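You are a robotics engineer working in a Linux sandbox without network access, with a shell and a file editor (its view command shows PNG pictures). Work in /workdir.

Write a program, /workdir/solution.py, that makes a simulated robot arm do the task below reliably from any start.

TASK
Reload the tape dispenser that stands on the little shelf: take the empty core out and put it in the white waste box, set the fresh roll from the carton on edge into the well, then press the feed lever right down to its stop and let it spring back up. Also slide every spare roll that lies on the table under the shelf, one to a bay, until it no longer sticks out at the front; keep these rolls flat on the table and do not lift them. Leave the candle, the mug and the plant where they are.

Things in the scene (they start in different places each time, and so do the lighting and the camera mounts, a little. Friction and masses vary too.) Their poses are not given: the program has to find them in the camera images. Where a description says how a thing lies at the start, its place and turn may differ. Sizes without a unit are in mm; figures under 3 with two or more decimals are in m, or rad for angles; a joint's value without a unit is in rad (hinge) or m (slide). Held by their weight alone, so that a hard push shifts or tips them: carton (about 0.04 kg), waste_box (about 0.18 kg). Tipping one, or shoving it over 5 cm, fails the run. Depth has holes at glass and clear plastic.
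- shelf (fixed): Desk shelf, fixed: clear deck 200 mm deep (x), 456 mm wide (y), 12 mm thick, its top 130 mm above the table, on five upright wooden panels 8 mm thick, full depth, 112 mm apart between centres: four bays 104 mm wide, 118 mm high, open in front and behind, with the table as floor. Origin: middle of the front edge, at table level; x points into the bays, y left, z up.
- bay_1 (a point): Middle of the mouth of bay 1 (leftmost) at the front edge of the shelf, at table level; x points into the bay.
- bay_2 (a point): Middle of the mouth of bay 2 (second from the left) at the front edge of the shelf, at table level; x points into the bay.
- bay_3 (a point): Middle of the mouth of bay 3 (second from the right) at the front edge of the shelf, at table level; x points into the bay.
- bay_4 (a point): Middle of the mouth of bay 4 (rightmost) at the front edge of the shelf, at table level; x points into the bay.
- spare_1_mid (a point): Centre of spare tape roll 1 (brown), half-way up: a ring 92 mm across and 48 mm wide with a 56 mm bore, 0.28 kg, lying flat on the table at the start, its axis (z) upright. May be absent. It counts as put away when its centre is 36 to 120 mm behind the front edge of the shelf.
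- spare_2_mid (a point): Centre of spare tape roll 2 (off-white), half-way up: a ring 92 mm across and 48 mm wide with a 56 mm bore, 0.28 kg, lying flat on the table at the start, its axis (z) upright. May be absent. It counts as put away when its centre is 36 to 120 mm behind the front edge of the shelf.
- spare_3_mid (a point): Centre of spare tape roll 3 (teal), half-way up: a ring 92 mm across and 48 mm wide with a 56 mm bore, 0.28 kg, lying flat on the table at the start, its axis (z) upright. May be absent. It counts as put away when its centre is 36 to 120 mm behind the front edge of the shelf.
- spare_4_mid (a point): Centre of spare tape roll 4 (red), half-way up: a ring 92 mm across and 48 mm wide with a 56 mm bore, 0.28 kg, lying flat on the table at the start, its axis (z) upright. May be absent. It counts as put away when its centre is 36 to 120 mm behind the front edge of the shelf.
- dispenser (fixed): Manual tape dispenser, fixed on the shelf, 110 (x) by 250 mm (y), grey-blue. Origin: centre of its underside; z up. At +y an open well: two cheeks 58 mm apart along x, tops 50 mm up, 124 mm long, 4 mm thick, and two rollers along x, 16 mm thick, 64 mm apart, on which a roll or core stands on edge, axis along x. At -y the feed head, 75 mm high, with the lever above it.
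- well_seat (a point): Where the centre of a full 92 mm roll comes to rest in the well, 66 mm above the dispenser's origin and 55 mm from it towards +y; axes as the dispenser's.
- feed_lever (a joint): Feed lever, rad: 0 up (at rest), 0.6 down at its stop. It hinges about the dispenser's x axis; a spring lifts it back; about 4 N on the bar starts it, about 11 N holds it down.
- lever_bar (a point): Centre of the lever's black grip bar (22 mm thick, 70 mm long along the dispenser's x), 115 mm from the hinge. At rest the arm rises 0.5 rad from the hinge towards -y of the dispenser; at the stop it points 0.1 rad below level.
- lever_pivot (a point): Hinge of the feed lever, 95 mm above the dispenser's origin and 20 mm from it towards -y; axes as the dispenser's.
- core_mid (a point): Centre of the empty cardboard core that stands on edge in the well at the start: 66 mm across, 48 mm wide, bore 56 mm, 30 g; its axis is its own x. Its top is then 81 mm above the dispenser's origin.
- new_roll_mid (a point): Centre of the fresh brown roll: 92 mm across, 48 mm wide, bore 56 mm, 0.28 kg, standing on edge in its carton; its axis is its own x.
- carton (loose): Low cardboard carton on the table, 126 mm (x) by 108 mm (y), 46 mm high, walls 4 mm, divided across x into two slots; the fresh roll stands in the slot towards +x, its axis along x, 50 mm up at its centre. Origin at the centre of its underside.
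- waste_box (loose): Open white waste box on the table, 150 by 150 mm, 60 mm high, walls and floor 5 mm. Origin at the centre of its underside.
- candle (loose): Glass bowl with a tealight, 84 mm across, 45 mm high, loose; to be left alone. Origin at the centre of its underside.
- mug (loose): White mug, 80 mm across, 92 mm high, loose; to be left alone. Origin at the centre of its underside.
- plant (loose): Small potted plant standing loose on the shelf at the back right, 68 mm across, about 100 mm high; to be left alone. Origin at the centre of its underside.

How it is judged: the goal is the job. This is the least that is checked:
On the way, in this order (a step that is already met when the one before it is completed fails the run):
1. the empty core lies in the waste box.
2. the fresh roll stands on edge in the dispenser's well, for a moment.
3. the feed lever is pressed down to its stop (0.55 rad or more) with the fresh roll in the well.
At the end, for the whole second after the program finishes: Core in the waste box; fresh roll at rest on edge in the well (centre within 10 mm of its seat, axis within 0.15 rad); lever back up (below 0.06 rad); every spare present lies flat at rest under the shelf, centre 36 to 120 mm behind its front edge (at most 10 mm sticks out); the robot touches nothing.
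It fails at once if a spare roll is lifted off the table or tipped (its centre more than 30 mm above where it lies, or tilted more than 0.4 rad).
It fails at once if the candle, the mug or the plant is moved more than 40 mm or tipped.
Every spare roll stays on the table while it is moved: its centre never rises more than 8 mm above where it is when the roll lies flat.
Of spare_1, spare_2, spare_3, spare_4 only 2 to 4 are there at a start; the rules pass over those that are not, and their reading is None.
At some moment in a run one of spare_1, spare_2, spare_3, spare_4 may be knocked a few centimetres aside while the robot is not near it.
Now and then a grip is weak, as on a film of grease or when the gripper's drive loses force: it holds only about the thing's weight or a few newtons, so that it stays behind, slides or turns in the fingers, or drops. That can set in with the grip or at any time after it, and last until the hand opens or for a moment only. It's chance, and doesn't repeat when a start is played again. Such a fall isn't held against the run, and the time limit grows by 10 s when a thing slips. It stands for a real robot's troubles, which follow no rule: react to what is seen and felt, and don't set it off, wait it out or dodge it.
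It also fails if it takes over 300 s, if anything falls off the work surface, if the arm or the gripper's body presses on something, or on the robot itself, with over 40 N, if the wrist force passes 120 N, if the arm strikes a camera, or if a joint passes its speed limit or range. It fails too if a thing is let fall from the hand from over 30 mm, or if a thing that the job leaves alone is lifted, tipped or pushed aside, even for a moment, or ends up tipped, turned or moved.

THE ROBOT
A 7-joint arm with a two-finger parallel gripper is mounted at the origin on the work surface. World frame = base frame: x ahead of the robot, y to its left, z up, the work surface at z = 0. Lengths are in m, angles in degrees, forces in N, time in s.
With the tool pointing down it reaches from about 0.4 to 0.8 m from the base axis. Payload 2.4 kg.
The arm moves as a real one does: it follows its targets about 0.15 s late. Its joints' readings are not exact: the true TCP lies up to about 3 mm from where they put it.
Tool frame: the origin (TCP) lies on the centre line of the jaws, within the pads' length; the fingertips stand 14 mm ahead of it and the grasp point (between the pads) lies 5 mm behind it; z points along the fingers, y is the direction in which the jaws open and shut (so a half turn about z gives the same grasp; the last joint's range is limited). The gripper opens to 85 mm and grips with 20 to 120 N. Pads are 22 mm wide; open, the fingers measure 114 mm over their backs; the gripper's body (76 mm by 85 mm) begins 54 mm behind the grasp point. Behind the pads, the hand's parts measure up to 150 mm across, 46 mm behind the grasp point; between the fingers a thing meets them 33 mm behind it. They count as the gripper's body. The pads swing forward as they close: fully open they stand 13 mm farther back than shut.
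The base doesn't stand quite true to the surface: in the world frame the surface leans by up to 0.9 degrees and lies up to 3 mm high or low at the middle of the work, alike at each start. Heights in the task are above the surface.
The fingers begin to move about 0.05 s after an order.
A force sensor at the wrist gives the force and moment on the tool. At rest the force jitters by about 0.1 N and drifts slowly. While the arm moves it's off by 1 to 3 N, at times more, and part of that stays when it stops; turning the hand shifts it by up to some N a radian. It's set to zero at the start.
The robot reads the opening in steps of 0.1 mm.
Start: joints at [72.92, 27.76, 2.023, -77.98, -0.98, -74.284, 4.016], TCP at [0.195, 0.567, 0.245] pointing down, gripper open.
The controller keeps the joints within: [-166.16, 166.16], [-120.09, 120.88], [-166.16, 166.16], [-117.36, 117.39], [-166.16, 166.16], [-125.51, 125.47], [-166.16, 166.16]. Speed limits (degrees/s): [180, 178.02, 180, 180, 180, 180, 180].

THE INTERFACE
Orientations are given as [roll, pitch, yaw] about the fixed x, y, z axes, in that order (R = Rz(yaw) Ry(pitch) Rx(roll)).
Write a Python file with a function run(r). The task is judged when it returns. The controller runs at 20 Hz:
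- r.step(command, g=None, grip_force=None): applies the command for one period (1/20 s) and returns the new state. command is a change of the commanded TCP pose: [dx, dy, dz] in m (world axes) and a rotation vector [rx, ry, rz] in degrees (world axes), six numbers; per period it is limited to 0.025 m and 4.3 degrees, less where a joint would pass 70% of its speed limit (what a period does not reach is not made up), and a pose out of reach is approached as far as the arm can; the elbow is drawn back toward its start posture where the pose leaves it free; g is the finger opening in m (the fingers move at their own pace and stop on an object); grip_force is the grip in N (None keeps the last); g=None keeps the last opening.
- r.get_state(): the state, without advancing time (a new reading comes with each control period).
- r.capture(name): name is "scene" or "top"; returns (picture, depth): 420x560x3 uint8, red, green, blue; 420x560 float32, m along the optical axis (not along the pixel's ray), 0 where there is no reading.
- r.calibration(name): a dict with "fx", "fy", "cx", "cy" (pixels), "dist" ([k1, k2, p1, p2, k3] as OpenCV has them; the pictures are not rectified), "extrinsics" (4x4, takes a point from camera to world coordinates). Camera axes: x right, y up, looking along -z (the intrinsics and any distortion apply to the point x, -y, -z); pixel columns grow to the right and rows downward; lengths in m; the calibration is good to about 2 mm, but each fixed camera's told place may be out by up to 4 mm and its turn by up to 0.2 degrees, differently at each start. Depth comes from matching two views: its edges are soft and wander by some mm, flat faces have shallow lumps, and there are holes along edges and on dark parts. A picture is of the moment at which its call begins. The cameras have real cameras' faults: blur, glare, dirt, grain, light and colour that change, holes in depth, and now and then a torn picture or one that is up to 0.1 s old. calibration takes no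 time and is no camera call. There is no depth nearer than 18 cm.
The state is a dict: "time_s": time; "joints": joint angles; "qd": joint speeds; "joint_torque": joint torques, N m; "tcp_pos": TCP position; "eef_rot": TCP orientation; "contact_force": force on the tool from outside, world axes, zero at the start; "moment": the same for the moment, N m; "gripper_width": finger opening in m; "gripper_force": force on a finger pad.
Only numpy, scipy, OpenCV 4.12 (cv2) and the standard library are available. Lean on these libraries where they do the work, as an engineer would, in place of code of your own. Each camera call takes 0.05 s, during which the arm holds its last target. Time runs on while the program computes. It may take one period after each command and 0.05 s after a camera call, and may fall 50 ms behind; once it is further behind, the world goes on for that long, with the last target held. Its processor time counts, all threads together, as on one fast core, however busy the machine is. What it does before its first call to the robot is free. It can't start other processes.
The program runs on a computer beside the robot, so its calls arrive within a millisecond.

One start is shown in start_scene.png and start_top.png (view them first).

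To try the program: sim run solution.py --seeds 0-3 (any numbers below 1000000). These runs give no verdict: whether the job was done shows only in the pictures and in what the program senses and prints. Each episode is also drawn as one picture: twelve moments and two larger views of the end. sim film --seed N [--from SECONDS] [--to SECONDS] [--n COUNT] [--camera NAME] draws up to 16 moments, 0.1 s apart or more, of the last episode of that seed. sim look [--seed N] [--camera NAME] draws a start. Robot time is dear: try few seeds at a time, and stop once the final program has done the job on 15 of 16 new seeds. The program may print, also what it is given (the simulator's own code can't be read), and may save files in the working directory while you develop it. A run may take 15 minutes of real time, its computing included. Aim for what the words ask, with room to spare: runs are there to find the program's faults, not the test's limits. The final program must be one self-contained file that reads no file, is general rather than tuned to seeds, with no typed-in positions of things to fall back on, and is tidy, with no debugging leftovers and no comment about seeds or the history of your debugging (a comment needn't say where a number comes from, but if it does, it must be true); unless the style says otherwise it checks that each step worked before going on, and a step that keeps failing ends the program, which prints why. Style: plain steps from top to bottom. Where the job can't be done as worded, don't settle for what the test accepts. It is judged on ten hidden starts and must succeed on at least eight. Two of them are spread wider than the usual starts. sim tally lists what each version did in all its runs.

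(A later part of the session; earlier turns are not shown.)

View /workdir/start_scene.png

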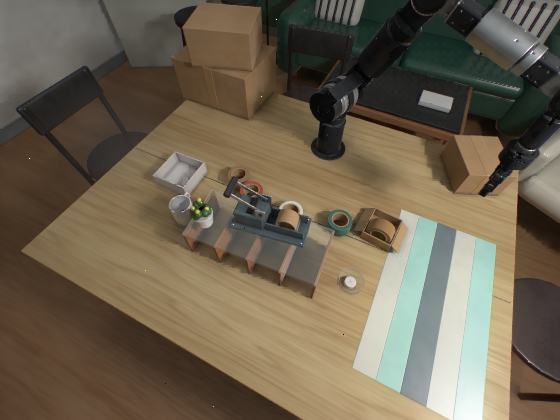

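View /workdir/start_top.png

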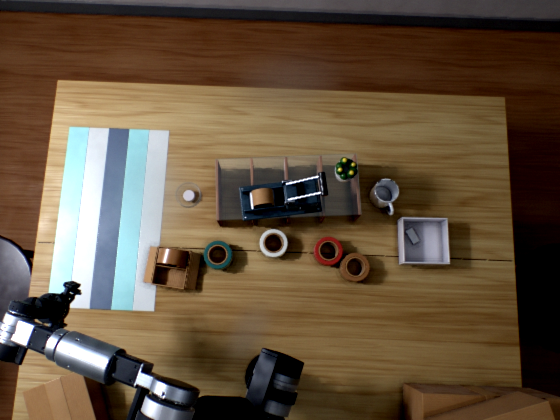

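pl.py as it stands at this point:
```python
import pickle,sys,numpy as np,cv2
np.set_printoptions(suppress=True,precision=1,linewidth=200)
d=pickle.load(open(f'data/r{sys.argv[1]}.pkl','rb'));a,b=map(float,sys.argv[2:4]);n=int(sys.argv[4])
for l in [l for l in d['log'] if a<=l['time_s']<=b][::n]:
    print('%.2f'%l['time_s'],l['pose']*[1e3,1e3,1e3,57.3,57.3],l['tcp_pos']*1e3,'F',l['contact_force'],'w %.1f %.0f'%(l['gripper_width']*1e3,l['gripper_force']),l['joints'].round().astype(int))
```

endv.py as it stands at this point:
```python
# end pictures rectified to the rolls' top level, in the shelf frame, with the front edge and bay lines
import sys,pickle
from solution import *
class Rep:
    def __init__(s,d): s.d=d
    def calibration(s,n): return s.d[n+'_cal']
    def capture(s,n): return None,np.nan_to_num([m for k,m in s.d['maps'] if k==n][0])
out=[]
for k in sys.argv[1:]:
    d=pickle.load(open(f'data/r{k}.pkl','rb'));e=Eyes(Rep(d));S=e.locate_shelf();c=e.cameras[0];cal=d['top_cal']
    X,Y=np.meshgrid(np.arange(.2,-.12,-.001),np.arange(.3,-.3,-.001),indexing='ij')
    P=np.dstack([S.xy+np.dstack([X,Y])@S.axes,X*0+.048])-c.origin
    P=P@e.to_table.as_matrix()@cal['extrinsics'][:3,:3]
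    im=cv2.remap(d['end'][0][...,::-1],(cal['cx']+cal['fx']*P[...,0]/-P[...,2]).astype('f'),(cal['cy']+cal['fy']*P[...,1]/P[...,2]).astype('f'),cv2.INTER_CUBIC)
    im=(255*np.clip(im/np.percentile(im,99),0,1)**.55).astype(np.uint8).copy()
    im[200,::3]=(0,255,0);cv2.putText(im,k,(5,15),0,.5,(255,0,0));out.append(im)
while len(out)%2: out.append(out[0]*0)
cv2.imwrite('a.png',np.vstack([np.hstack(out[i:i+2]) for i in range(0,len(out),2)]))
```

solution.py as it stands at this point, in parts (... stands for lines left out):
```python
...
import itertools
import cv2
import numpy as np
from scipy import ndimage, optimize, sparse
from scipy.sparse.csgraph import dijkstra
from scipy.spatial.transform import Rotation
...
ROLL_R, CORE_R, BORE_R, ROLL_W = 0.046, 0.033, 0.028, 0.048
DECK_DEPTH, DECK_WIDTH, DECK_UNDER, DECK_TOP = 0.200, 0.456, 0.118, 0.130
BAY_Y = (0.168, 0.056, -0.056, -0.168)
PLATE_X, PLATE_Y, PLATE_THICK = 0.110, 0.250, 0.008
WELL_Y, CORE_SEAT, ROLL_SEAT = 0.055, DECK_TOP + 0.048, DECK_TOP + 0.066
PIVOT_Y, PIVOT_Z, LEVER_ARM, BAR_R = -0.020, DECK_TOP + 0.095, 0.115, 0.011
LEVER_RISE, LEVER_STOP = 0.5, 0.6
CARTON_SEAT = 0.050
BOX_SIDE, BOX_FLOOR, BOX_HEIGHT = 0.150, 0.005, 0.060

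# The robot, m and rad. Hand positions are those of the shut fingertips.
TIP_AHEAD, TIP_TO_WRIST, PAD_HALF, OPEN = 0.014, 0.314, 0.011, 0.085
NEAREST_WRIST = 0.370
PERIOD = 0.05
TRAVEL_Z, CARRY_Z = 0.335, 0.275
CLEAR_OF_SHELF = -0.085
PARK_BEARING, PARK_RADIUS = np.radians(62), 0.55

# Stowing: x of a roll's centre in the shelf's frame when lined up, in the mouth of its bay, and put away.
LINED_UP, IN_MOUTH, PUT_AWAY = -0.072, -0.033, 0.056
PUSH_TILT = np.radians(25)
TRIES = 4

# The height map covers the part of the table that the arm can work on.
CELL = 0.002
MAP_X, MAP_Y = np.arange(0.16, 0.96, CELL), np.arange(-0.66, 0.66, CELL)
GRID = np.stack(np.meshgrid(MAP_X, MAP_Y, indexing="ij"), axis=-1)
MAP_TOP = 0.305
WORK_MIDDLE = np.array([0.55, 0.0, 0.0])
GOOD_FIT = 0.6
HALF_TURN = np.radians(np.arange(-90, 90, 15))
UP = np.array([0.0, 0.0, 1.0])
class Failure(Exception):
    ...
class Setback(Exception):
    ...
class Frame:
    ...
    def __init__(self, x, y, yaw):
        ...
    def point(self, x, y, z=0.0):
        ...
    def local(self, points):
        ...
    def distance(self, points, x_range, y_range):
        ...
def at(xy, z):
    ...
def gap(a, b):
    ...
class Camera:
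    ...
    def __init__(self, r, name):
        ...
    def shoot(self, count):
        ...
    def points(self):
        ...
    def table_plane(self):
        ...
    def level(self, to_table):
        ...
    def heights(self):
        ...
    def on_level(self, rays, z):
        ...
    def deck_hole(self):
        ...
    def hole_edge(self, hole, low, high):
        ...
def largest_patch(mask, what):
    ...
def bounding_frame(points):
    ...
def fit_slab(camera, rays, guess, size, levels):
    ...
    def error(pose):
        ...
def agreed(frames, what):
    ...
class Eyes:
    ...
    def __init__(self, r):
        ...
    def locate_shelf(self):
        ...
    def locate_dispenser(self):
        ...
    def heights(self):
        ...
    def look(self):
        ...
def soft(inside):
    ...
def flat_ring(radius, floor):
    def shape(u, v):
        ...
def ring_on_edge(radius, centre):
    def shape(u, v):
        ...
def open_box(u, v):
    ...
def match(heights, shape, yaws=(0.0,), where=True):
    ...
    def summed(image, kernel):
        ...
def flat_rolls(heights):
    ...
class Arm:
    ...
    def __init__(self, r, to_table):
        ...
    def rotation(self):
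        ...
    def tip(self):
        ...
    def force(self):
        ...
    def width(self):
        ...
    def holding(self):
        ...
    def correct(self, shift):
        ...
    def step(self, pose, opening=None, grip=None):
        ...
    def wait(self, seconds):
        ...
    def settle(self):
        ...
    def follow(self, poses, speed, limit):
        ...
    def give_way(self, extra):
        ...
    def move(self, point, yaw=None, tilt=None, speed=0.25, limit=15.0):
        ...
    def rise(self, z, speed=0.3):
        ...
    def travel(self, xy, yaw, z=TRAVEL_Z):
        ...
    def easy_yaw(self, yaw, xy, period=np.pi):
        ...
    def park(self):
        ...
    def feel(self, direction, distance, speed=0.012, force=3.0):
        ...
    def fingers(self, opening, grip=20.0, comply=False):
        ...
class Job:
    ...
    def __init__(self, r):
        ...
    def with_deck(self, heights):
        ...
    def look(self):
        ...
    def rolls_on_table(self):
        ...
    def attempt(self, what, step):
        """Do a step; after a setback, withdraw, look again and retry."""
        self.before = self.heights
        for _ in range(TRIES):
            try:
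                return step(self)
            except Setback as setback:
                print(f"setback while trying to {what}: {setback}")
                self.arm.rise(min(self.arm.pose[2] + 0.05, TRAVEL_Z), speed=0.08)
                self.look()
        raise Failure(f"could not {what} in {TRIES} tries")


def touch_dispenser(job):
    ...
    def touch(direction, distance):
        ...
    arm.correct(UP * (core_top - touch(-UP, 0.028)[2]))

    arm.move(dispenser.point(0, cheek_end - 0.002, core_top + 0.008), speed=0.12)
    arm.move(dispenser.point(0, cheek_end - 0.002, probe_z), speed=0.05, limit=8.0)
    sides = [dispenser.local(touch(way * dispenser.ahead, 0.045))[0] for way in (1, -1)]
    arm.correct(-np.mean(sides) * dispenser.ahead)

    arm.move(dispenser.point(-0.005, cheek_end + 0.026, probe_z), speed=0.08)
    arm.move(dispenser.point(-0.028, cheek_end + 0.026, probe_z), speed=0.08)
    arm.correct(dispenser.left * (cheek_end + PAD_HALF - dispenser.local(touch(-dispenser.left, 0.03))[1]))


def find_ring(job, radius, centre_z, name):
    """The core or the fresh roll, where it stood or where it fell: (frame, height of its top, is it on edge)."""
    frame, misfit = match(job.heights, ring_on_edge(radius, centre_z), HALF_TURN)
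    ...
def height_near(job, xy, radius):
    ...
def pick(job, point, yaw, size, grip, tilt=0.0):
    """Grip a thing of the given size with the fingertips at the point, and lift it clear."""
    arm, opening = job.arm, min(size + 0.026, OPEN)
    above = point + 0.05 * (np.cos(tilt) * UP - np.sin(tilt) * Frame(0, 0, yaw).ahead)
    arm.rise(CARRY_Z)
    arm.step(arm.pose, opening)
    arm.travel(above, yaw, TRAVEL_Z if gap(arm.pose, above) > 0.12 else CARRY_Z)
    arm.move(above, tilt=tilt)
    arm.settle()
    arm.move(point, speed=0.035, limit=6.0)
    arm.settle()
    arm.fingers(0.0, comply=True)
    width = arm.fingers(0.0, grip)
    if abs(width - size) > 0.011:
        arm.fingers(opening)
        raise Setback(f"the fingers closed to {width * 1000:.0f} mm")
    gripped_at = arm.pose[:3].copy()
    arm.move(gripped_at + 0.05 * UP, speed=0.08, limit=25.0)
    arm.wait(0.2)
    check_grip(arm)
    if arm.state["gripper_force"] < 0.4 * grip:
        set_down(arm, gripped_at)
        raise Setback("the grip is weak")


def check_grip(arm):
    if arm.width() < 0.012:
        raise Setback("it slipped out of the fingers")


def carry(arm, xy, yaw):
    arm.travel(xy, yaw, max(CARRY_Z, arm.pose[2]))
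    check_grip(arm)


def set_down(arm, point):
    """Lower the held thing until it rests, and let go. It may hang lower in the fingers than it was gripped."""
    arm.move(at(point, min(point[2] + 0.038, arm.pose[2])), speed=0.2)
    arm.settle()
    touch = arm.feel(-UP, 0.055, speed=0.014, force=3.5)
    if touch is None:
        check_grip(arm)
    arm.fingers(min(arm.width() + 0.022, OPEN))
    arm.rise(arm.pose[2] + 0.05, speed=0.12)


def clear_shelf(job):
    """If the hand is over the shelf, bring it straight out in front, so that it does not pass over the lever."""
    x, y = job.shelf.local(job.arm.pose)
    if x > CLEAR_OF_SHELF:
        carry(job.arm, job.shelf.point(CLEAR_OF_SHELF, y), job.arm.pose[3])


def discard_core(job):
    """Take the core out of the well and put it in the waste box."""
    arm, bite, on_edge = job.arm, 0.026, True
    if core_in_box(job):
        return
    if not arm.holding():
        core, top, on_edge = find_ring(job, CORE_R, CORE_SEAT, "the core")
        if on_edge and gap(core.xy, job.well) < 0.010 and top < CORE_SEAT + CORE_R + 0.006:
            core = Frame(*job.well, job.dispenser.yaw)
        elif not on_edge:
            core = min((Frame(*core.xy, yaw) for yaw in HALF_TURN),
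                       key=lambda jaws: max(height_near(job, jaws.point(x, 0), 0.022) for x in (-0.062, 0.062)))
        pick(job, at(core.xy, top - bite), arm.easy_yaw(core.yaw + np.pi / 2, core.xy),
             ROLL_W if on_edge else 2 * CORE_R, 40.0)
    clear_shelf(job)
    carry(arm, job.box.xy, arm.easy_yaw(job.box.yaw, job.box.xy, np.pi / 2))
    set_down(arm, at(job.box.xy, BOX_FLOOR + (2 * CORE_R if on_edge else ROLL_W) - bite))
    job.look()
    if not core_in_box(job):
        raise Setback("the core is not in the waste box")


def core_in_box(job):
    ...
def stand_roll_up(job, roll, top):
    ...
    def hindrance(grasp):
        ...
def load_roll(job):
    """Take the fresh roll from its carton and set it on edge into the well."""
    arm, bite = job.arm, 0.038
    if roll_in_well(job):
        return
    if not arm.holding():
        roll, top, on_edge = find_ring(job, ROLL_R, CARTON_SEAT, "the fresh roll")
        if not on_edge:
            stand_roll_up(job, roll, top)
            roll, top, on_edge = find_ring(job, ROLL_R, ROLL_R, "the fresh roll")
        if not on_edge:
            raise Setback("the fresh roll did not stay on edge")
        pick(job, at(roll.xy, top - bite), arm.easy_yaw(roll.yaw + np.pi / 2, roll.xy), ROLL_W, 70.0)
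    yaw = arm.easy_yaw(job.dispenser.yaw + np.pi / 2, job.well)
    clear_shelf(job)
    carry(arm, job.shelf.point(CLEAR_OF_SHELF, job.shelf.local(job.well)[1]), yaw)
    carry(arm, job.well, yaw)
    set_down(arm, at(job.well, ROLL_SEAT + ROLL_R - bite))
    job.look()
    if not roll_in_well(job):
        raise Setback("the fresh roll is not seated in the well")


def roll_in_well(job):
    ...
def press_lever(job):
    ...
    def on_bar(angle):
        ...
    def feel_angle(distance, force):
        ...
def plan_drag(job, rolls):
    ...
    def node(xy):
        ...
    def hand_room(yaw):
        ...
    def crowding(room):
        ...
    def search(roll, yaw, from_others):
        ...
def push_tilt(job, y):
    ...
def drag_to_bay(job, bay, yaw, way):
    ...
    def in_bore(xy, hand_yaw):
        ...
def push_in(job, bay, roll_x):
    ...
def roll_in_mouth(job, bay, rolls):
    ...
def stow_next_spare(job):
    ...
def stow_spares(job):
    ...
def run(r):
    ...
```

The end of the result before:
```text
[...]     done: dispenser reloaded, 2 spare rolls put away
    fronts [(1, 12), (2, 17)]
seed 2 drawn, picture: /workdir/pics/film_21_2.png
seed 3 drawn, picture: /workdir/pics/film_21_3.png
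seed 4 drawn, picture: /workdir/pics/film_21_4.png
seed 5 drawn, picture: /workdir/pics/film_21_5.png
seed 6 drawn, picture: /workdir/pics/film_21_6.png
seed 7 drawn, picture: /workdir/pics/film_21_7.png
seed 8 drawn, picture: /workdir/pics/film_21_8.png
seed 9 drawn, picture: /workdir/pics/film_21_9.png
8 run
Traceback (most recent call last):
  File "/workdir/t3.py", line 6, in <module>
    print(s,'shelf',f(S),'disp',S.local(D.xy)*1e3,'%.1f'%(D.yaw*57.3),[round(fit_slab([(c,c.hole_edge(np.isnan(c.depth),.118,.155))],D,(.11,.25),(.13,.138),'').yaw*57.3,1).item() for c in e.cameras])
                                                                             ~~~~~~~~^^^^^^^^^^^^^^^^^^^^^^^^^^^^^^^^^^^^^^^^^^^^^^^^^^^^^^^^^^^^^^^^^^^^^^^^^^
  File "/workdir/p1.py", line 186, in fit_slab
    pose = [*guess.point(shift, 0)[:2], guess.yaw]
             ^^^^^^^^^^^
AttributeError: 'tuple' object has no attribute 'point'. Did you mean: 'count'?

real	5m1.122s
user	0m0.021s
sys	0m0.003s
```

```bash
cd /workdir; sim film --seed 7 --from 44 --to 47 --n 6; python3 pl.py 1808380 28.6 30.4 2; echo; python3 pl.py 2205726 20.8 31 6;  python3 endv.py 1933663 2066394 1843469 1925138 2205726 1808380 2145792 1917572; sim tally; python3 pl.py 2145792 74 83 10
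```

View /workdir/a.png

```text
picture: /workdir/pics/part_0_7.png
28.63 [400.4 442.1  55.  103.2   0. ] [403.  440.2  68.5] F [-0.7  0.8 -0.5] w 48.0 5 [ 49  38   2 -89  -2 -54 -51]
28.73 [400.4 442.1  53.6 103.2   0. ] [403.  440.2  67.1] F [-0.6  0.7 -0.3] w 48.0 5 [ 49  38   2 -89  -2 -54 -51]
28.83 [400.4 442.1  52.2 103.2   0. ] [403.  440.2  65.7] F [-0.5  0.9 -0.4] w 48.0 5 [ 49  38   2 -89  -2 -54 -51]
28.93 [400.4 442.1  50.8 103.2   0. ] [403.  440.2  64.3] F [-0.5  0.5 -0.2] w 48.0 5 [ 49  38   2 -89  -2 -54 -51]
29.03 [400.4 442.1  49.4 103.2   0. ] [403.  440.2  62.9] F [-0.4  0.4 -0.2] w 48.0 5 [ 49  39   2 -89  -2 -53 -51]
29.13 [400.4 442.1  48.  103.2   0. ] [403.  440.1  61.5] F [-0.4  0.7 -0.3] w 48.0 5 [ 49  39   2 -89  -2 -53 -51]
29.23 [400.4 442.1  46.6 103.2   0. ] [403.  440.1  60.1] F [-0.4  0.7 -0.5] w 48.0 5 [ 49  39   2 -89  -2 -53 -51]
29.33 [400.4 442.1  45.2 103.2   0. ] [403.  440.1  58.7] F [-0.6  0.5 -0.1] w 48.0 5 [ 49  39   2 -89  -2 -53 -51]
29.43 [400.4 442.1  43.8 103.2   0. ] [403.  440.1  57.3] F [-0.3  0.5  0.5] w 48.0 5 [ 49  39   2 -89  -2 -53 -51]
29.53 [400.4 442.1  42.4 103.2   0. ] [403.  440.1  56. ] F [-0.4  0.5  0.5] w 48.0 6 [ 50  39   2 -89  -2 -53 -51]
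29.63 [400.4 442.1  41.  103.2   0. ] [402.9 440.1  54.6] F [-1.   0.5  0.6] w 48.0 5 [ 50  39   2 -89  -2 -52 -51]
29.73 [400.4 442.1  39.6 103.2   0. ] [402.9 440.1  53.2] F [-0.9  0.4  0.4] w 48.0 5 [ 50  39   2 -89  -1 -52 -51]
29.83 [400.4 442.1  38.2 103.2   0. ] [402.9 440.   51.8] F [-1.   0.6  0.5] w 48.0 5 [ 50  39   2 -89  -1 -52 -51]
29.93 [400.2 442.1  39.5 103.2   0. ] [403.  440.   51.2] F [-3.1  0.  14.5] w 47.4 40 [ 50  40   2 -89  -1 -52 -51]
30.03 [400.2 442.1  39.5 103.2   0. ] [402.9 440.1  51.2] F [-1.8  0.4 13.2] w 47.4 40 [ 50  40   2 -89  -1 -52 -51]
30.13 [400.2 442.1  39.5 103.2   0. ] [402.9 440.   51.2] F [-1.2  0.9 11.7] w 47.4 40 [ 50  40   2 -89  -1 -52 -51]
30.23 [400.2 442.1  39.5 103.2   0. ] [402.6 440.   50.8] F [-0.6  0.8  0.2] w 60.5 0 [ 50  40   2 -89  -1 -52 -51]
30.33 [400.2 442.1  39.5 103.2   0. ] [402.6 439.9  50.8] F [-0.9  0.4  0.2] w 69.3 0 [ 50  40   2 -89  -1 -52 -51]

20.82 [681.7 178.7 185.   86.9   0. ] [683.9 178.5 199.9] F [-0.9 -0.1 -0. ] w 74.0 0 [ 14  44   7 -58  -5 -79 -67]
21.12 [681.7 178.7 185.   86.9   0. ] [684.  178.5 197.4] F [-0.8 -0.  -0. ] w 71.2 0 [ 14  44   7 -58  -5 -79 -67]
21.42 [681.7 178.7 185.   86.9   0. ] [684.  178.5 197.4] F [-0.7  0.1 -0.1] w 53.1 0 [ 14  44   7 -58  -5 -79 -67]
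21.72 [681.7 178.7 185.   86.9   0. ] [684.  178.5 197.5] F [-0.5  0.3  3.6] w 47.2 41 [ 14  44   7 -58  -5 -79 -67]
22.02 [681.7 178.7 189.   86.9   0. ] [683.9 178.5 197.4] F [-0.4  0.2  0.1] w 48.0 1 [ 14  44   7 -58  -5 -79 -67]
22.32 [681.7 178.7 213.   86.9   0. ] [683.7 179.5 214.3] F [-1.5  0.2 -0.3] w 46.6 43 [ 14  43   7 -57  -5 -81 -67]
22.62 [681.7 178.7 234.3  86.9   0. ] [684.2 179.3 238.5] F [-0.7  0.2 -0.6] w 46.6 43 [ 14  43   8 -54  -6 -84 -67]
22.92 [681.7 178.7 237.9  86.9   0. ] [684.2 179.1 247.5] F [-0.8  0.5 -0.2] w 46.6 43 [ 14  42   8 -53  -6 -85 -67]
23.22 [638.9 180.1 272.1  86.9   0. ] [673.5 179.4 268.9] F [ 0.8 -0.1  0.1] w 46.6 43 [ 14  40   8 -54  -5 -86 -66]
23.52 [544.6 181.3 275.   86.9   0. ] [586.2 182.2 290.8] F [-1.4 -0.  -0.2] w 46.6 43 [ 18  28   5 -71  -3 -82 -65]
23.82 [531.8 181.1 275.   86.9   0. ] [536.9 182.3 292.2] F [-1.3  0.5  0. ] w 46.6 43 [ 20  22   3 -79  -2 -79 -64]
24.12 [541.8 139.5 275.   80.6   0. ] [536.4 171.2 287.2] F [-0.7  1.  -0.8] w 46.6 43 [ 20  22   2 -80  -1 -78 -63]
24.42 [556.5  23.8 275.   63.5   0. ] [552.6  79.9 286.5] F [-0.3  0.7 -0.8] w 46.6 43 [ 14  23  -3 -80   0 -78 -60]
24.72 [546.6 -95.2 275.   45.9   0. ] [554.8 -39.5 287.8] F [-0.2 -0.1  0.3] w 46.6 43 [  5  23  -8 -79   2 -78 -56]
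25.02 [ 511.5 -209.3  275.    28.2    0. ] [ 531.3 -156.4  289.3] F [ 1.2 -1.   0.3] w 46.6 43 [ -4  24 -12 -79   4 -78 -52]
25.32 [ 452.6 -313.2  275.    10.4    0. ] [ 483.5 -265.6  291. ] F [ 1.6 -1.8  1.3] w 46.6 43 [-14  24 -16 -78   6 -78 -48]
25.62 [ 404.1 -374.3  275.    -1.2    0. ] [ 421.2 -354.5  292.6] F [-0.4 -3.2 -0.5] w 46.6 43 [-23  25 -19 -78   7 -78 -44]
25.92 [ 402.  -376.7  275.    -1.7    0. ] [ 403.3 -376.3  293. ] F [ 1.4 -2.3 -0.4] w 46.6 43 [-26  25 -18 -78   7 -78 -43]
26.22 [ 402.  -376.7  275.    -1.7    0. ] [ 403.7 -375.4  293.9] F [ 1.1 -2.1 -0.3] w 46.6 43 [-28  24 -16 -78   6 -78 -42]
26.52 [ 402.  -376.7  275.    -1.7    0. ] [ 403.3 -375.9  293.8] F [ 1.1 -2.2 -0.3] w 46.6 43 [-29  24 -15 -79   5 -78 -42]
26.82 [ 402.  -376.7  275.    -1.7    0. ] [ 403.2 -376.   293.8] F [ 1.2 -2.1 -0.2] w 46.6 43 [-30  23 -13 -79   5 -78 -41]
27.12 [ 402.  -376.7  260.7   -1.7    0. ] [ 404.8 -376.2  292.8] F [ 1.3 -1.8  0.5] w 46.6 43 [-31  23 -12 -79   4 -78 -41]
27.42 [ 402.  -376.7  205.    -1.7    0. ] [ 404.6 -376.5  254.8] F [ 0.7 -1.5 -0.6] w 46.6 43 [-31  24 -11 -83   4 -73 -41]
27.72 [ 402.  -376.7  145.    -1.7    0. ] [ 403.7 -377.4  195.2] F [ 0.7 -2.3 -0.7] w 46.6 43 [-32  27 -10 -88   4 -65 -41]
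28.02 [ 402.  -376.7   92.7   -1.7    0. ] [ 403.1 -377.9  136.1] F [ 1.8 -2.3 -0.4] w 46.6 43 [-33  30  -9 -92   4 -58 -41]
28.32 [ 402.  -376.7   83.    -1.7    0. ] [ 403.2 -377.7  105.9] F [ 1.5 -2.2 -0.5] w 46.6 43 [-33  32  -8 -94   4 -54 -41]
28.62 [ 402.  -376.7   82.3   -1.7    0. ] [ 403.3 -378.1  103.8] F [ 1.3 -2.2 -0.5] w 46.6 43 [-34  32  -7 -94   4 -54 -41]
28.92 [ 402.  -376.7   78.1   -1.7    0. ] [ 403.3 -378.3  101.3] F [ 1.  -2.1 -0.5] w 46.6 43 [-34  32  -7 -94   3 -53 -40]
29.22 [ 402.  -376.7   73.9   -1.7    0. ] [ 403.1 -378.2   96.6] F [ 1.3 -2.3 -0.3] w 46.6 43 [-35  33  -6 -95   3 -53 -40]
29.52 [ 402.  -376.7   69.7   -1.7    0. ] [ 403.1 -378.2   92.3] F [ 1.1 -2.1  0.2] w 46.6 43 [-35  33  -6 -95   3 -52 -40]
29.82 [ 402.  -376.7   65.5   -1.7    0. ] [ 403.  -378.3   88.1] F [ 1.2 -2.5 -0.1] w 46.6 43 [-35  33  -5 -95   3 -52 -40]
30.12 [ 402.  -376.7   61.3   -1.7    0. ] [ 403.  -378.3   83.9] F [ 1.1 -1.9 -0.1] w 46.6 43 [-36  33  -5 -96   2 -51 -40]
30.42 [ 402.  -376.7   57.1   -1.7    0. ] [ 403.  -378.4   79.7] F [ 0.9 -2.2 -0.1] w 46.6 43 [-36  34  -5 -96   2 -51 -39]
30.72 [ 401.7 -376.9   57.9   -1.7    0. ] [ 403.3 -378.5   78.5] F [-0.   1.5 11.8] w 46.6 44 [-36  34  -4 -96   2 -50 -39]
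version 1, grab.py: 10 runs, on seeds 0-9; peak wrist force 0 N, highest fall 0 mm, largest shift of a thing to be left alone 0 mm
version 2, ex.py: 1 runs, on seeds 4; peak wrist force 21 N, highest fall 0 mm, largest shift of a thing to be left alone 0 mm
version 3, dev.py: 2 runs, on seeds 0-1; peak wrist force 40 N, highest fall 0 mm, largest shift of a thing to be left alone 1 mm
version 4, dev.py: 8 runs, on seeds 2-9; peak wrist force 58 N, highest fall 15 mm, largest shift of a thing to be left alone 2 mm
The program as it stands hasn't run.
74.03 [445.2  31.2  24.    2.5   5.6] [438.6  29.9  39.1] F [-1.7  3.  -0.8] w 23.2 0 [  20   28  -14 -116   10  -34   -2]
74.53 [465.2  32.1  24.    2.5  12.7] [458.8  31.4  39.7] F [-1.2  3.  -1.3] w 23.2 0 [  26   29  -20 -117   18  -26   -9]
75.03 [475.2  32.6  24.    2.5  16.2] [474.1  31.9  39.6] F [-1.6  2.8 -1. ] w 9.9 0 [  29   31  -25 -117   28  -21  -18]
75.53 [469.6  32.3  43.2   2.5  16.2] [471.8  31.3  45.1] F [-0.9  3.  -1.6] w 4.0 0 [  30   30  -26 -117   28  -22  -18]
76.03 [449.   31.4  66.    2.5  13.9] [459.9  32.1  80.8] F [-0.5  3.5 -0.3] w 23.5 0 [  36   26  -31 -117   25  -27  -15]
76.53 [399.3  29.2  66.    2.5   5.9] [403.8  28.6  82.5] F [-1.4  3.  -0.2] w 24.0 0 [  42   27  -38 -117   26  -37  -15]
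77.03 [399.3  29.2  54.    2.5   5.9] [397.2  28.9  76.1] F [-1.   3.5  0.3] w 24.0 0 [  43   29  -40 -117   28  -38  -17]
77.53 [399.3  29.2  34.    2.5   5.9] [396.9  28.6  56.1] F [-1.   2.4 -0.2] w 24.0 0 [  43   33  -41 -117   35  -37  -23]
78.03 [399.3  29.2  14.    2.5   5.9] [396.8  28.6  36.1] F [-0.6  3.5 -0.6] w 24.0 0 [  43   36  -42 -117   41  -35  -28]
78.53 [412.8  29.8  12.    2.5   8.7] [404.1  27.2  28.6] F [-1.7  2.8 -0.3] w 24.0 0 [  42   38  -42 -117   44  -34  -31]
79.03 [435.2  30.8  12.    2.5  13.2] [426.3  29.4  28.2] F [-1.4  2.8 -0.6] w 24.0 0 [  41   37  -40 -117   48  -29  -35]
79.53 [457.7  31.8  12.    2.5  17.7] [448.9  30.5  28. ] F [-1.2  3.  -1. ] w 24.0 0 [  40   37  -39 -117   53  -25  -39]
80.03 [480.2  32.8  12.    2.5  22.2] [471.5  31.6  27.9] F [-1.4  3.  -1.2] w 24.0 0 [  37   36  -36 -117   59  -20  -46]
80.53 [488.9  33.2  12.    2.5  24. ] [484.3  32.   27.7] F [-1.5  3.2 -1.2] w 24.0 0 [  35   36  -34 -117   64  -18  -52]
81.03 [493.2  33.4  12.    2.5  24.9] [490.4  32.3  27.7] F [-1.4  3.1 -1.7] w 24.0 0 [  34   36  -33 -117   67  -17  -56]
81.53 [499.2  33.6  12.    2.5  24.9] [494.9  32.8  27.6] F [-1.9  2.9 -1.4] w 24.0 0 [  34   36  -33 -117   67  -17  -55]
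82.03 [503.4  33.8  12.    2.5  24.9] [500.6  32.6  27.6] F [-1.9  2.7 -1.2] w 24.0 0 [  34   37  -34 -116   67  -17  -55]
82.53 [451.3  31.5  26.    2.5  12.4] [465.6  31.8  37.2] F [-1.2  3.3 -0.8] w 24.0 0 [  42   40  -44 -114   56  -30  -41]
```

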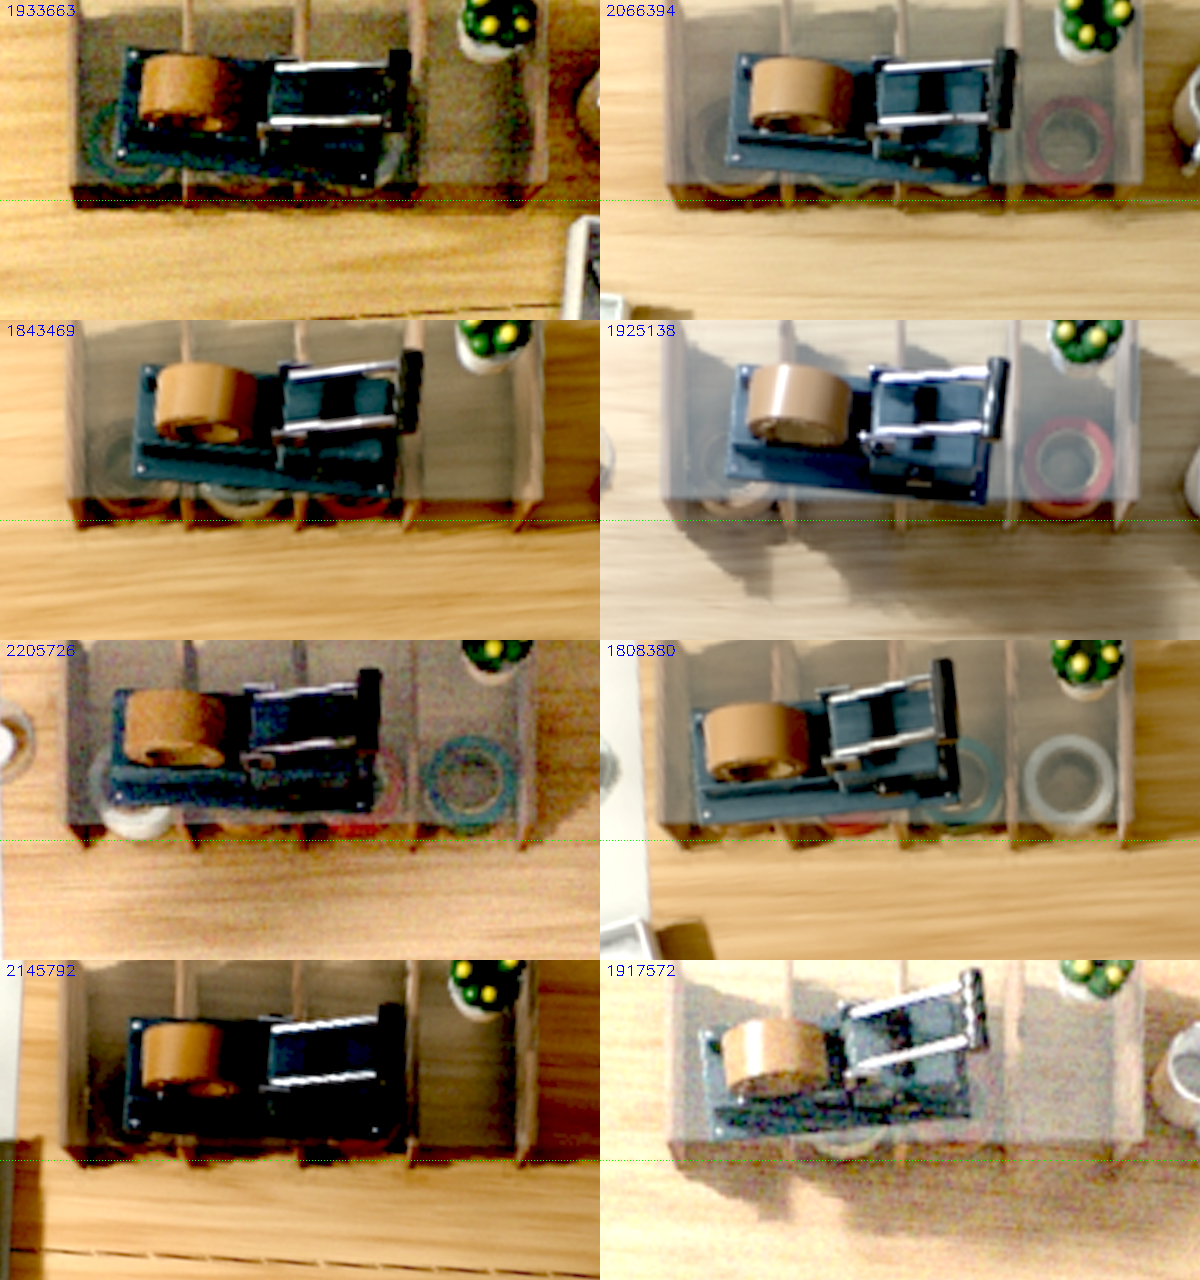

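```bash
cd /workdir; cat > ed.py <<'E'
class F:
    def __init__(f,n): f.n=n;f.s=open(n).read()
    def between(f,a,b,new):
        i=f.s.index(a);j=f.s.index(b,i) if b else len(f.s);f.s=f.s[:i]+new+f.s[j:];open(f.n,'w').write(f.s)
    def rep(f,a,b):
        assert f.s.count(a)==1,(a,f.s.count(a));f.s=f.s.replace(a,b);open(f.n,'w').write(f.s)
E
python3 - <<'E'
from ed import F
f=F('solution.py')
f.rep("TRAVEL_Z, CARRY_Z = 0.335, 0.275\nCLEAR_OF_SHELF = -0.085\n","TRAVEL_Z = 0.335\n")
f.rep("# Stowing:","# Carrying: heights over the table and over the dispenser, and x of the lane in the shelf's frame.\nCARRY_LOW, CARRY_HIGH, LANE = 0.165, 0.275, -0.105\n\n# Stowing:")
f.rep("arm.rise(CARRY_Z)","arm.rise(CARRY_HIGH)");f.rep("else CARRY_Z)","else CARRY_HIGH)")
f.between("def carry(","def set_down",'''def carry(job, xy, yaw):
    """Take the held thing to above xy: low along a lane in front of the shelf, and high only over the shelf."""
    arm, shelf = job.arm, job.shelf

    def to_lane(place, hand_yaw):
        x, y = shelf.local(place)
        over_shelf = x > -0.07 and abs(y) < DECK_WIDTH / 2 + 0.08
        z = CARRY_HIGH if over_shelf else CARRY_LOW
        lane = shelf.point(min(x, LANE), np.clip(y, -DECK_WIDTH / 2 - 0.1, DECK_WIDTH / 2 + 0.1))
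        return [np.r_[point, hand_yaw, 0] for point in (at(place, z), at(lane, z), at(lane, CARRY_LOW))]

    arm.follow(to_lane(arm.pose, arm.pose[3]) + to_lane(xy, yaw)[::-1], 0.22, 15.0)
    arm.settle()
    check_grip(arm)


''')
f.between("def clear_shelf","def discard_core","")
f.rep("    clear_shelf(job)\n    carry(arm, job.box.xy","    carry(job, job.box.xy")
f.rep("    clear_shelf(job)\n    carry(arm, point","    carry(job, point")
f.between("    yaw = arm.easy_yaw(job.dispenser.yaw + np.pi / 2, job.well)\n    clear","    set_down(arm, at(job.well","    carry(job, job.well, arm.easy_yaw(job.dispenser.yaw + np.pi / 2, job.well))\n")
f.rep("speed=0.08)\n                self.look()","speed=0.08)\n                if not self.arm.holding():\n                    self.look()")
E
cat > drop.py <<'E'

PLAN={1985230:{40.:1.9,70.:0.9},1808380:{40.:0.45,70.:2.2},1933663:{40.:0.75,70.:2.55},2066394:{40.:0.25,70.:3.7}}
CNT=[None,None]
_c=carry
def carry(job,xy,yaw):
    g=40. if job.arm.state['gripper_force']<55 else 70.
    t=CNT[1].pop(g,None)
    if t is not None: CNT[0]=int(t*20)
    return _c(job,xy,yaw)
_s2=Arm.step
def _step2(s,pose,opening=None,grip=None):
    if CNT[0] is not None:
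        CNT[0]-=1
        if CNT[0]==0: opening=.056;print('DROP',s.state['time_s'],J[0].shelf.local(s.tip())*1e3,s.tip()[2])
        if CNT[0]==-6: opening=0.;CNT[0]=None
    _s2(s,pose,opening,grip)
Arm.step=_step2
def stow_spares(job): pass
def press_lever(job): pass
_r2=run
def run(r):
    CNT[1]=PLAN[int(abs(r.calibration('top')['extrinsics'][0][3])*1e7)];_r2(r)
E
cat solution.py dbg.py drop.py > devdrop.py; sim run devdrop.py --seeds 0,2,3,7; python3 pl.py 1917572 41 43.5 2
```

```text
seed 0: ran (68.01 s, 5.21 s of it while the program computed)
  peaks (forces smoothed over 0.04 s; joint_speed as a share of its limit): {'wrist_N': 13.67, 'joint_speed': 0.4}
  printed:
    key 1985230
    0.0 __init__ None pk0
    16.9 touch_dispenser (array([-0.8,  2.9, -1.9]), array([575.7, -36.9]), 3) pk10
    16.9 find_ring (array([645. ,  77.4]), -5, 211, True) pk0
    23.1 pick (0.047212, 41) pk6
    DROP 24.925 [-109.2   88.7] 0.1686037561821062
    setback while trying to put the core in the waste box: it slipped out of the fingers
    30.3 find_ring (array([ 711.8, -237.4]), 75, 211, True) pk0
    setback while trying to put the core in the waste box: the fingers closed to 0 mm
    42.8 find_ring (array([ 711.4, -233. ]), 89, 211, True) pk0
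    setback while trying to put the core in the waste box: the fingers closed to 0 mm
    54.4 find_ring (array([ 712.6, -233.2]), 60, 211, True) pk0
    setback while trying to put the core in the waste box: the fingers closed to 0 mm
    stopped: could not put the core in the waste box in 4 tries
    fronts []
seed 2: ran (64.96 s, 5.01 s of it while the program computed)
  peaks (forces smoothed over 0.04 s; joint_speed as a share of its limit): {'wrist_N': 12.19, 'joint_speed': 0.3}
  printed:
    key 1933663
    0.0 __init__ None pk0
    16.7 touch_dispenser (array([ 2.4,  3.5, -1.9]), array([ 517.4, -123.2]), 3) pk11
    16.7 find_ring (array([591.3, -16.2]), -5, 211, True) pk0
    22.8 pick (0.047212, 41) pk9
    DROP 23.5333 [ 16.7 108.6] 0.2762498990968803
    setback while trying to put the core in the waste box: it slipped out of the fingers
    29.8 find_ring (array([ 646. , -299.8]), -86, 211, True) pk0
    setback while trying to put the core in the waste box: the fingers closed to 0 mm
    40.9 find_ring (array([ 647.1, -293.4]), -71, 211, True) pk0
    setback while trying to put the core in the waste box: the fingers closed to 0 mm
    52.0 find_ring (array([ 645.1, -293.2]), -90, 211, True) pk0
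    setback while trying to put the core in the waste box: the fingers closed to 0 mm
    stopped: could not put the core in the waste box in 4 tries
    fronts []
seed 3: ran (73.63 s, 6.58 s of it while the program computed)
  peaks (forces smoothed over 0.04 s; joint_speed as a share of its limit): {'wrist_N': 20.03, 'joint_speed': 0.3}
  printed:
    key 2066394
    0.0 __init__ None pk0
    16.7 touch_dispenser (array([-0.3,  0.9, -1.8]), array([554.1, -38.3]), 4) pk13
    16.7 find_ring (array([617.1,  57. ]), 0, 211, True) pk0
    22.8 pick (0.047212, 41) pk9
    DROP 23.0167 [60.9 93.1] 0.23757247351533756
    setback while trying to put the core in the waste box: it slipped out of the fingers
    28.1 find_ring (array([616.2,  57. ]), 0, 211, True) pk0
    35.7 pick (0.047656, 18) pk2
    44.4 set_down 39.80000000000001 pk22
    46.0 find_ring (array([ 408.8, -468.7]), 7, 96, True) pk0
    56.5 pick (0.047063999999999995, 72) pk5
    DROP 60.1417 [-58.2  94.2] 0.27711994820287544
    setback while trying to set the fresh roll in the well: it slipped out of the fingers
    setback while trying to set the fresh roll in the well: cannot see the fresh roll
    setback while trying to set the fresh roll in the well: cannot see the fresh roll
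    setback while trying to set the fresh roll in the well: cannot see the fresh roll
    stopped: could not set the fresh roll in the well in 4 tries
    fronts []
seed 7: ran (69.64 s, 5.34 s of it while the program computed)
  peaks (forces smoothed over 0.04 s; joint_speed as a share of its limit): {'wrist_N': 10.94, 'joint_speed': 0.35}
  printed:
    key 1808380
    0.0 __init__ None pk0
    16.6 touch_dispenser (array([-2.3,  2.6, -1.8]), array([559.5, 121.2]), 4) pk11
    16.6 find_ring (array([621.8, 237. ]), 0, 211, True) pk0
    22.7 pick (0.047212, 41) pk7
    DROP 23.125 [ 50.7 116.8] 0.25684078728542403
    setback while trying to put the core in the waste box: it slipped out of the fingers
    27.5 find_ring (array([692.5, -66.8]), -88, 211, True) pk0
    setback while trying to put the core in the waste box: the fingers closed to 0 mm
    41.3 find_ring (array([692.4, -66. ]), 21, 211, True) pk0
    setback while trying to put the core in the waste box: the fingers closed to 0 mm
    54.9 find_ring (array([707.6, -60.3]), -73, 221, True) pk0
    setback while trying to put the core in the waste box: the fingers closed to 0 mm
    stopped: could not put the core in the waste box in 4 tries
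    fronts []
seed 0 drawn, picture: /workdir/pics/film_25_0.png
seed 2 drawn, picture: /workdir/pics/film_25_2.png
seed 3 drawn, picture: /workdir/pics/film_25_3.png
seed 7 drawn, picture: /workdir/pics/film_25_7.png
4 run
41.01 [443.7 463.3  67.8 -60.9   0. ] [443.1 460.1  84. ] F [-2.9 -0.6 -0.2] w 74.0 0 [ 47  41   4 -80  -3 -59 112]
41.11 [443.7 463.3  64.3 -60.9   0. ] [443.1 460.1  80.5] F [-2.9 -0.3 -0.1] w 74.0 0 [ 47  41   4 -81  -3 -59 112]
41.21 [443.7 463.3  60.8 -60.9   0. ] [443. 460.  77.] F [-2.7 -0.3  0.2] w 74.0 0 [ 47  42   4 -81  -3 -59 112]
41.31 [443.7 463.3  58.3 -60.9   0. ] [443.  460.   73.5] F [-3.  -0.5 -0.3] w 74.0 0 [ 47  42   4 -81  -3 -58 112]
41.41 [443.7 463.3  58.  -60.9   0. ] [442.9 459.9  70.6] F [-2.9 -0.3 -0.5] w 74.0 0 [ 47  42   4 -81  -3 -58 112]
41.51 [443.7 463.3  58.  -60.9   0. ] [442.9 459.9  69.5] F [-2.7 -0.4 -0.3] w 74.0 0 [ 47  42   4 -81  -3 -58 112]
41.61 [443.7 463.3  58.  -60.9   0. ] [442.9 459.9  69.4] F [-2.8 -0.4 -0.2] w 74.0 0 [ 47  42   4 -81  -3 -58 112]
41.71 [443.7 463.3  58.  -60.9   0. ] [443.  459.8  69.4] F [-2.9 -0.6 -0.3] w 68.2 0 [ 47  42   4 -81  -3 -58 112]
41.81 [443.7 463.3  58.  -60.9   0. ] [443.  459.6  69.4] F [-2.8 -0.4 -0.3] w 62.2 0 [ 47  42   4 -81  -3 -58 112]
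41.91 [443.7 463.3  58.  -60.9   0. ] [443.  459.5  69.4] F [-2.9 -0.4 -0.2] w 56.1 0 [ 47  42   4 -81  -3 -58 112]
42.01 [443.7 463.3  58.  -60.9   0. ] [443.2 459.7  69.7] F [-2.9 -0.5 -0.1] w 50.2 0 [ 47  42   4 -81  -3 -58 112]
42.11 [443.7 463.3  58.  -60.9   0. ] [443.1 459.8  69.9] F [-3.4 -0.9 -0.8] w 47.8 21 [ 47  42   4 -81  -3 -58 112]
42.21 [443.7 463.3  58.  -60.9   0. ] [443.1 459.7  69.9] F [-3.3 -0.9 -2.1] w 47.8 21 [ 47  42   4 -81  -3 -58 112]
42.31 [443.7 463.3  58.  -60.9   0. ] [443.2 459.9  70.1] F [-3.2 -0.8 -2.2] w 47.1 72 [ 47  42   4 -81  -3 -58 112]
42.41 [443.7 463.3  58.  -60.9   0. ] [443.3 459.9  70.2] F [-2.9 -0.5 -3. ] w 47.1 72 [ 47  42   4 -81  -3 -58 112]
42.51 [443.7 463.3  62.  -60.9   0. ] [443.4 460.   70.4] F [-2.8 -0.5 -3. ] w 47.1 72 [ 47  42   3 -81  -3 -58 112]
42.61 [443.7 463.3  70.  -60.9   0. ] [443.  459.6  71.6] F [-3.1 -0.6 -3.3] w 47.1 72 [ 47  42   3 -81  -3 -58 112]
42.71 [443.7 463.3  78.  -60.9   0. ] [443.  459.6  77.7] F [-2.6 -0.8 -3.6] w 47.1 72 [ 47  42   3 -80  -3 -59 112]
42.81 [443.7 463.3  86.  -60.9   0. ] [443.5 460.1  86.5] F [-2.4 -0.6 -2.7] w 47.1 72 [ 47  41   3 -80  -3 -60 112]
42.91 [443.7 463.3  94.  -60.9   0. ] [443.8 460.3  95.1] F [-2.6 -0.8 -3.1] w 47.1 72 [ 47  40   3 -80  -3 -60 112]
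43.01 [443.7 463.3 102.  -60.9   0. ] [443.9 460.3 103.3] F [-3.  -0.3 -1.8] w 47.7 24 [ 47  40   3 -79  -3 -61 112]
43.11 [443.7 463.3 107.3 -60.9   0. ] [444.1 460.4 111.3] F [-3.  -0.8 -1.6] w 47.7 8 [ 47  39   3 -79  -3 -62 112]
43.21 [443.7 463.3 108.  -60.9   0. ] [444.5 460.7 117.9] F [-2.5 -0.9  0.2] w 33.3 0 [ 47  39   3 -79  -2 -63 112]
43.31 [443.7 463.3 108.  -60.9   0. ] [444.4 460.7 120.3] F [-2.7 -0.2 -0.2] w 17.3 0 [ 47  39   3 -79  -2 -63 112]
43.41 [443.7 463.3 109.3 -60.9   0. ] [444.  460.4 120.3] F [-2.7 -0.3 -0.4] w 1.5 0 [ 47  39   3 -79  -2 -63 112]
```

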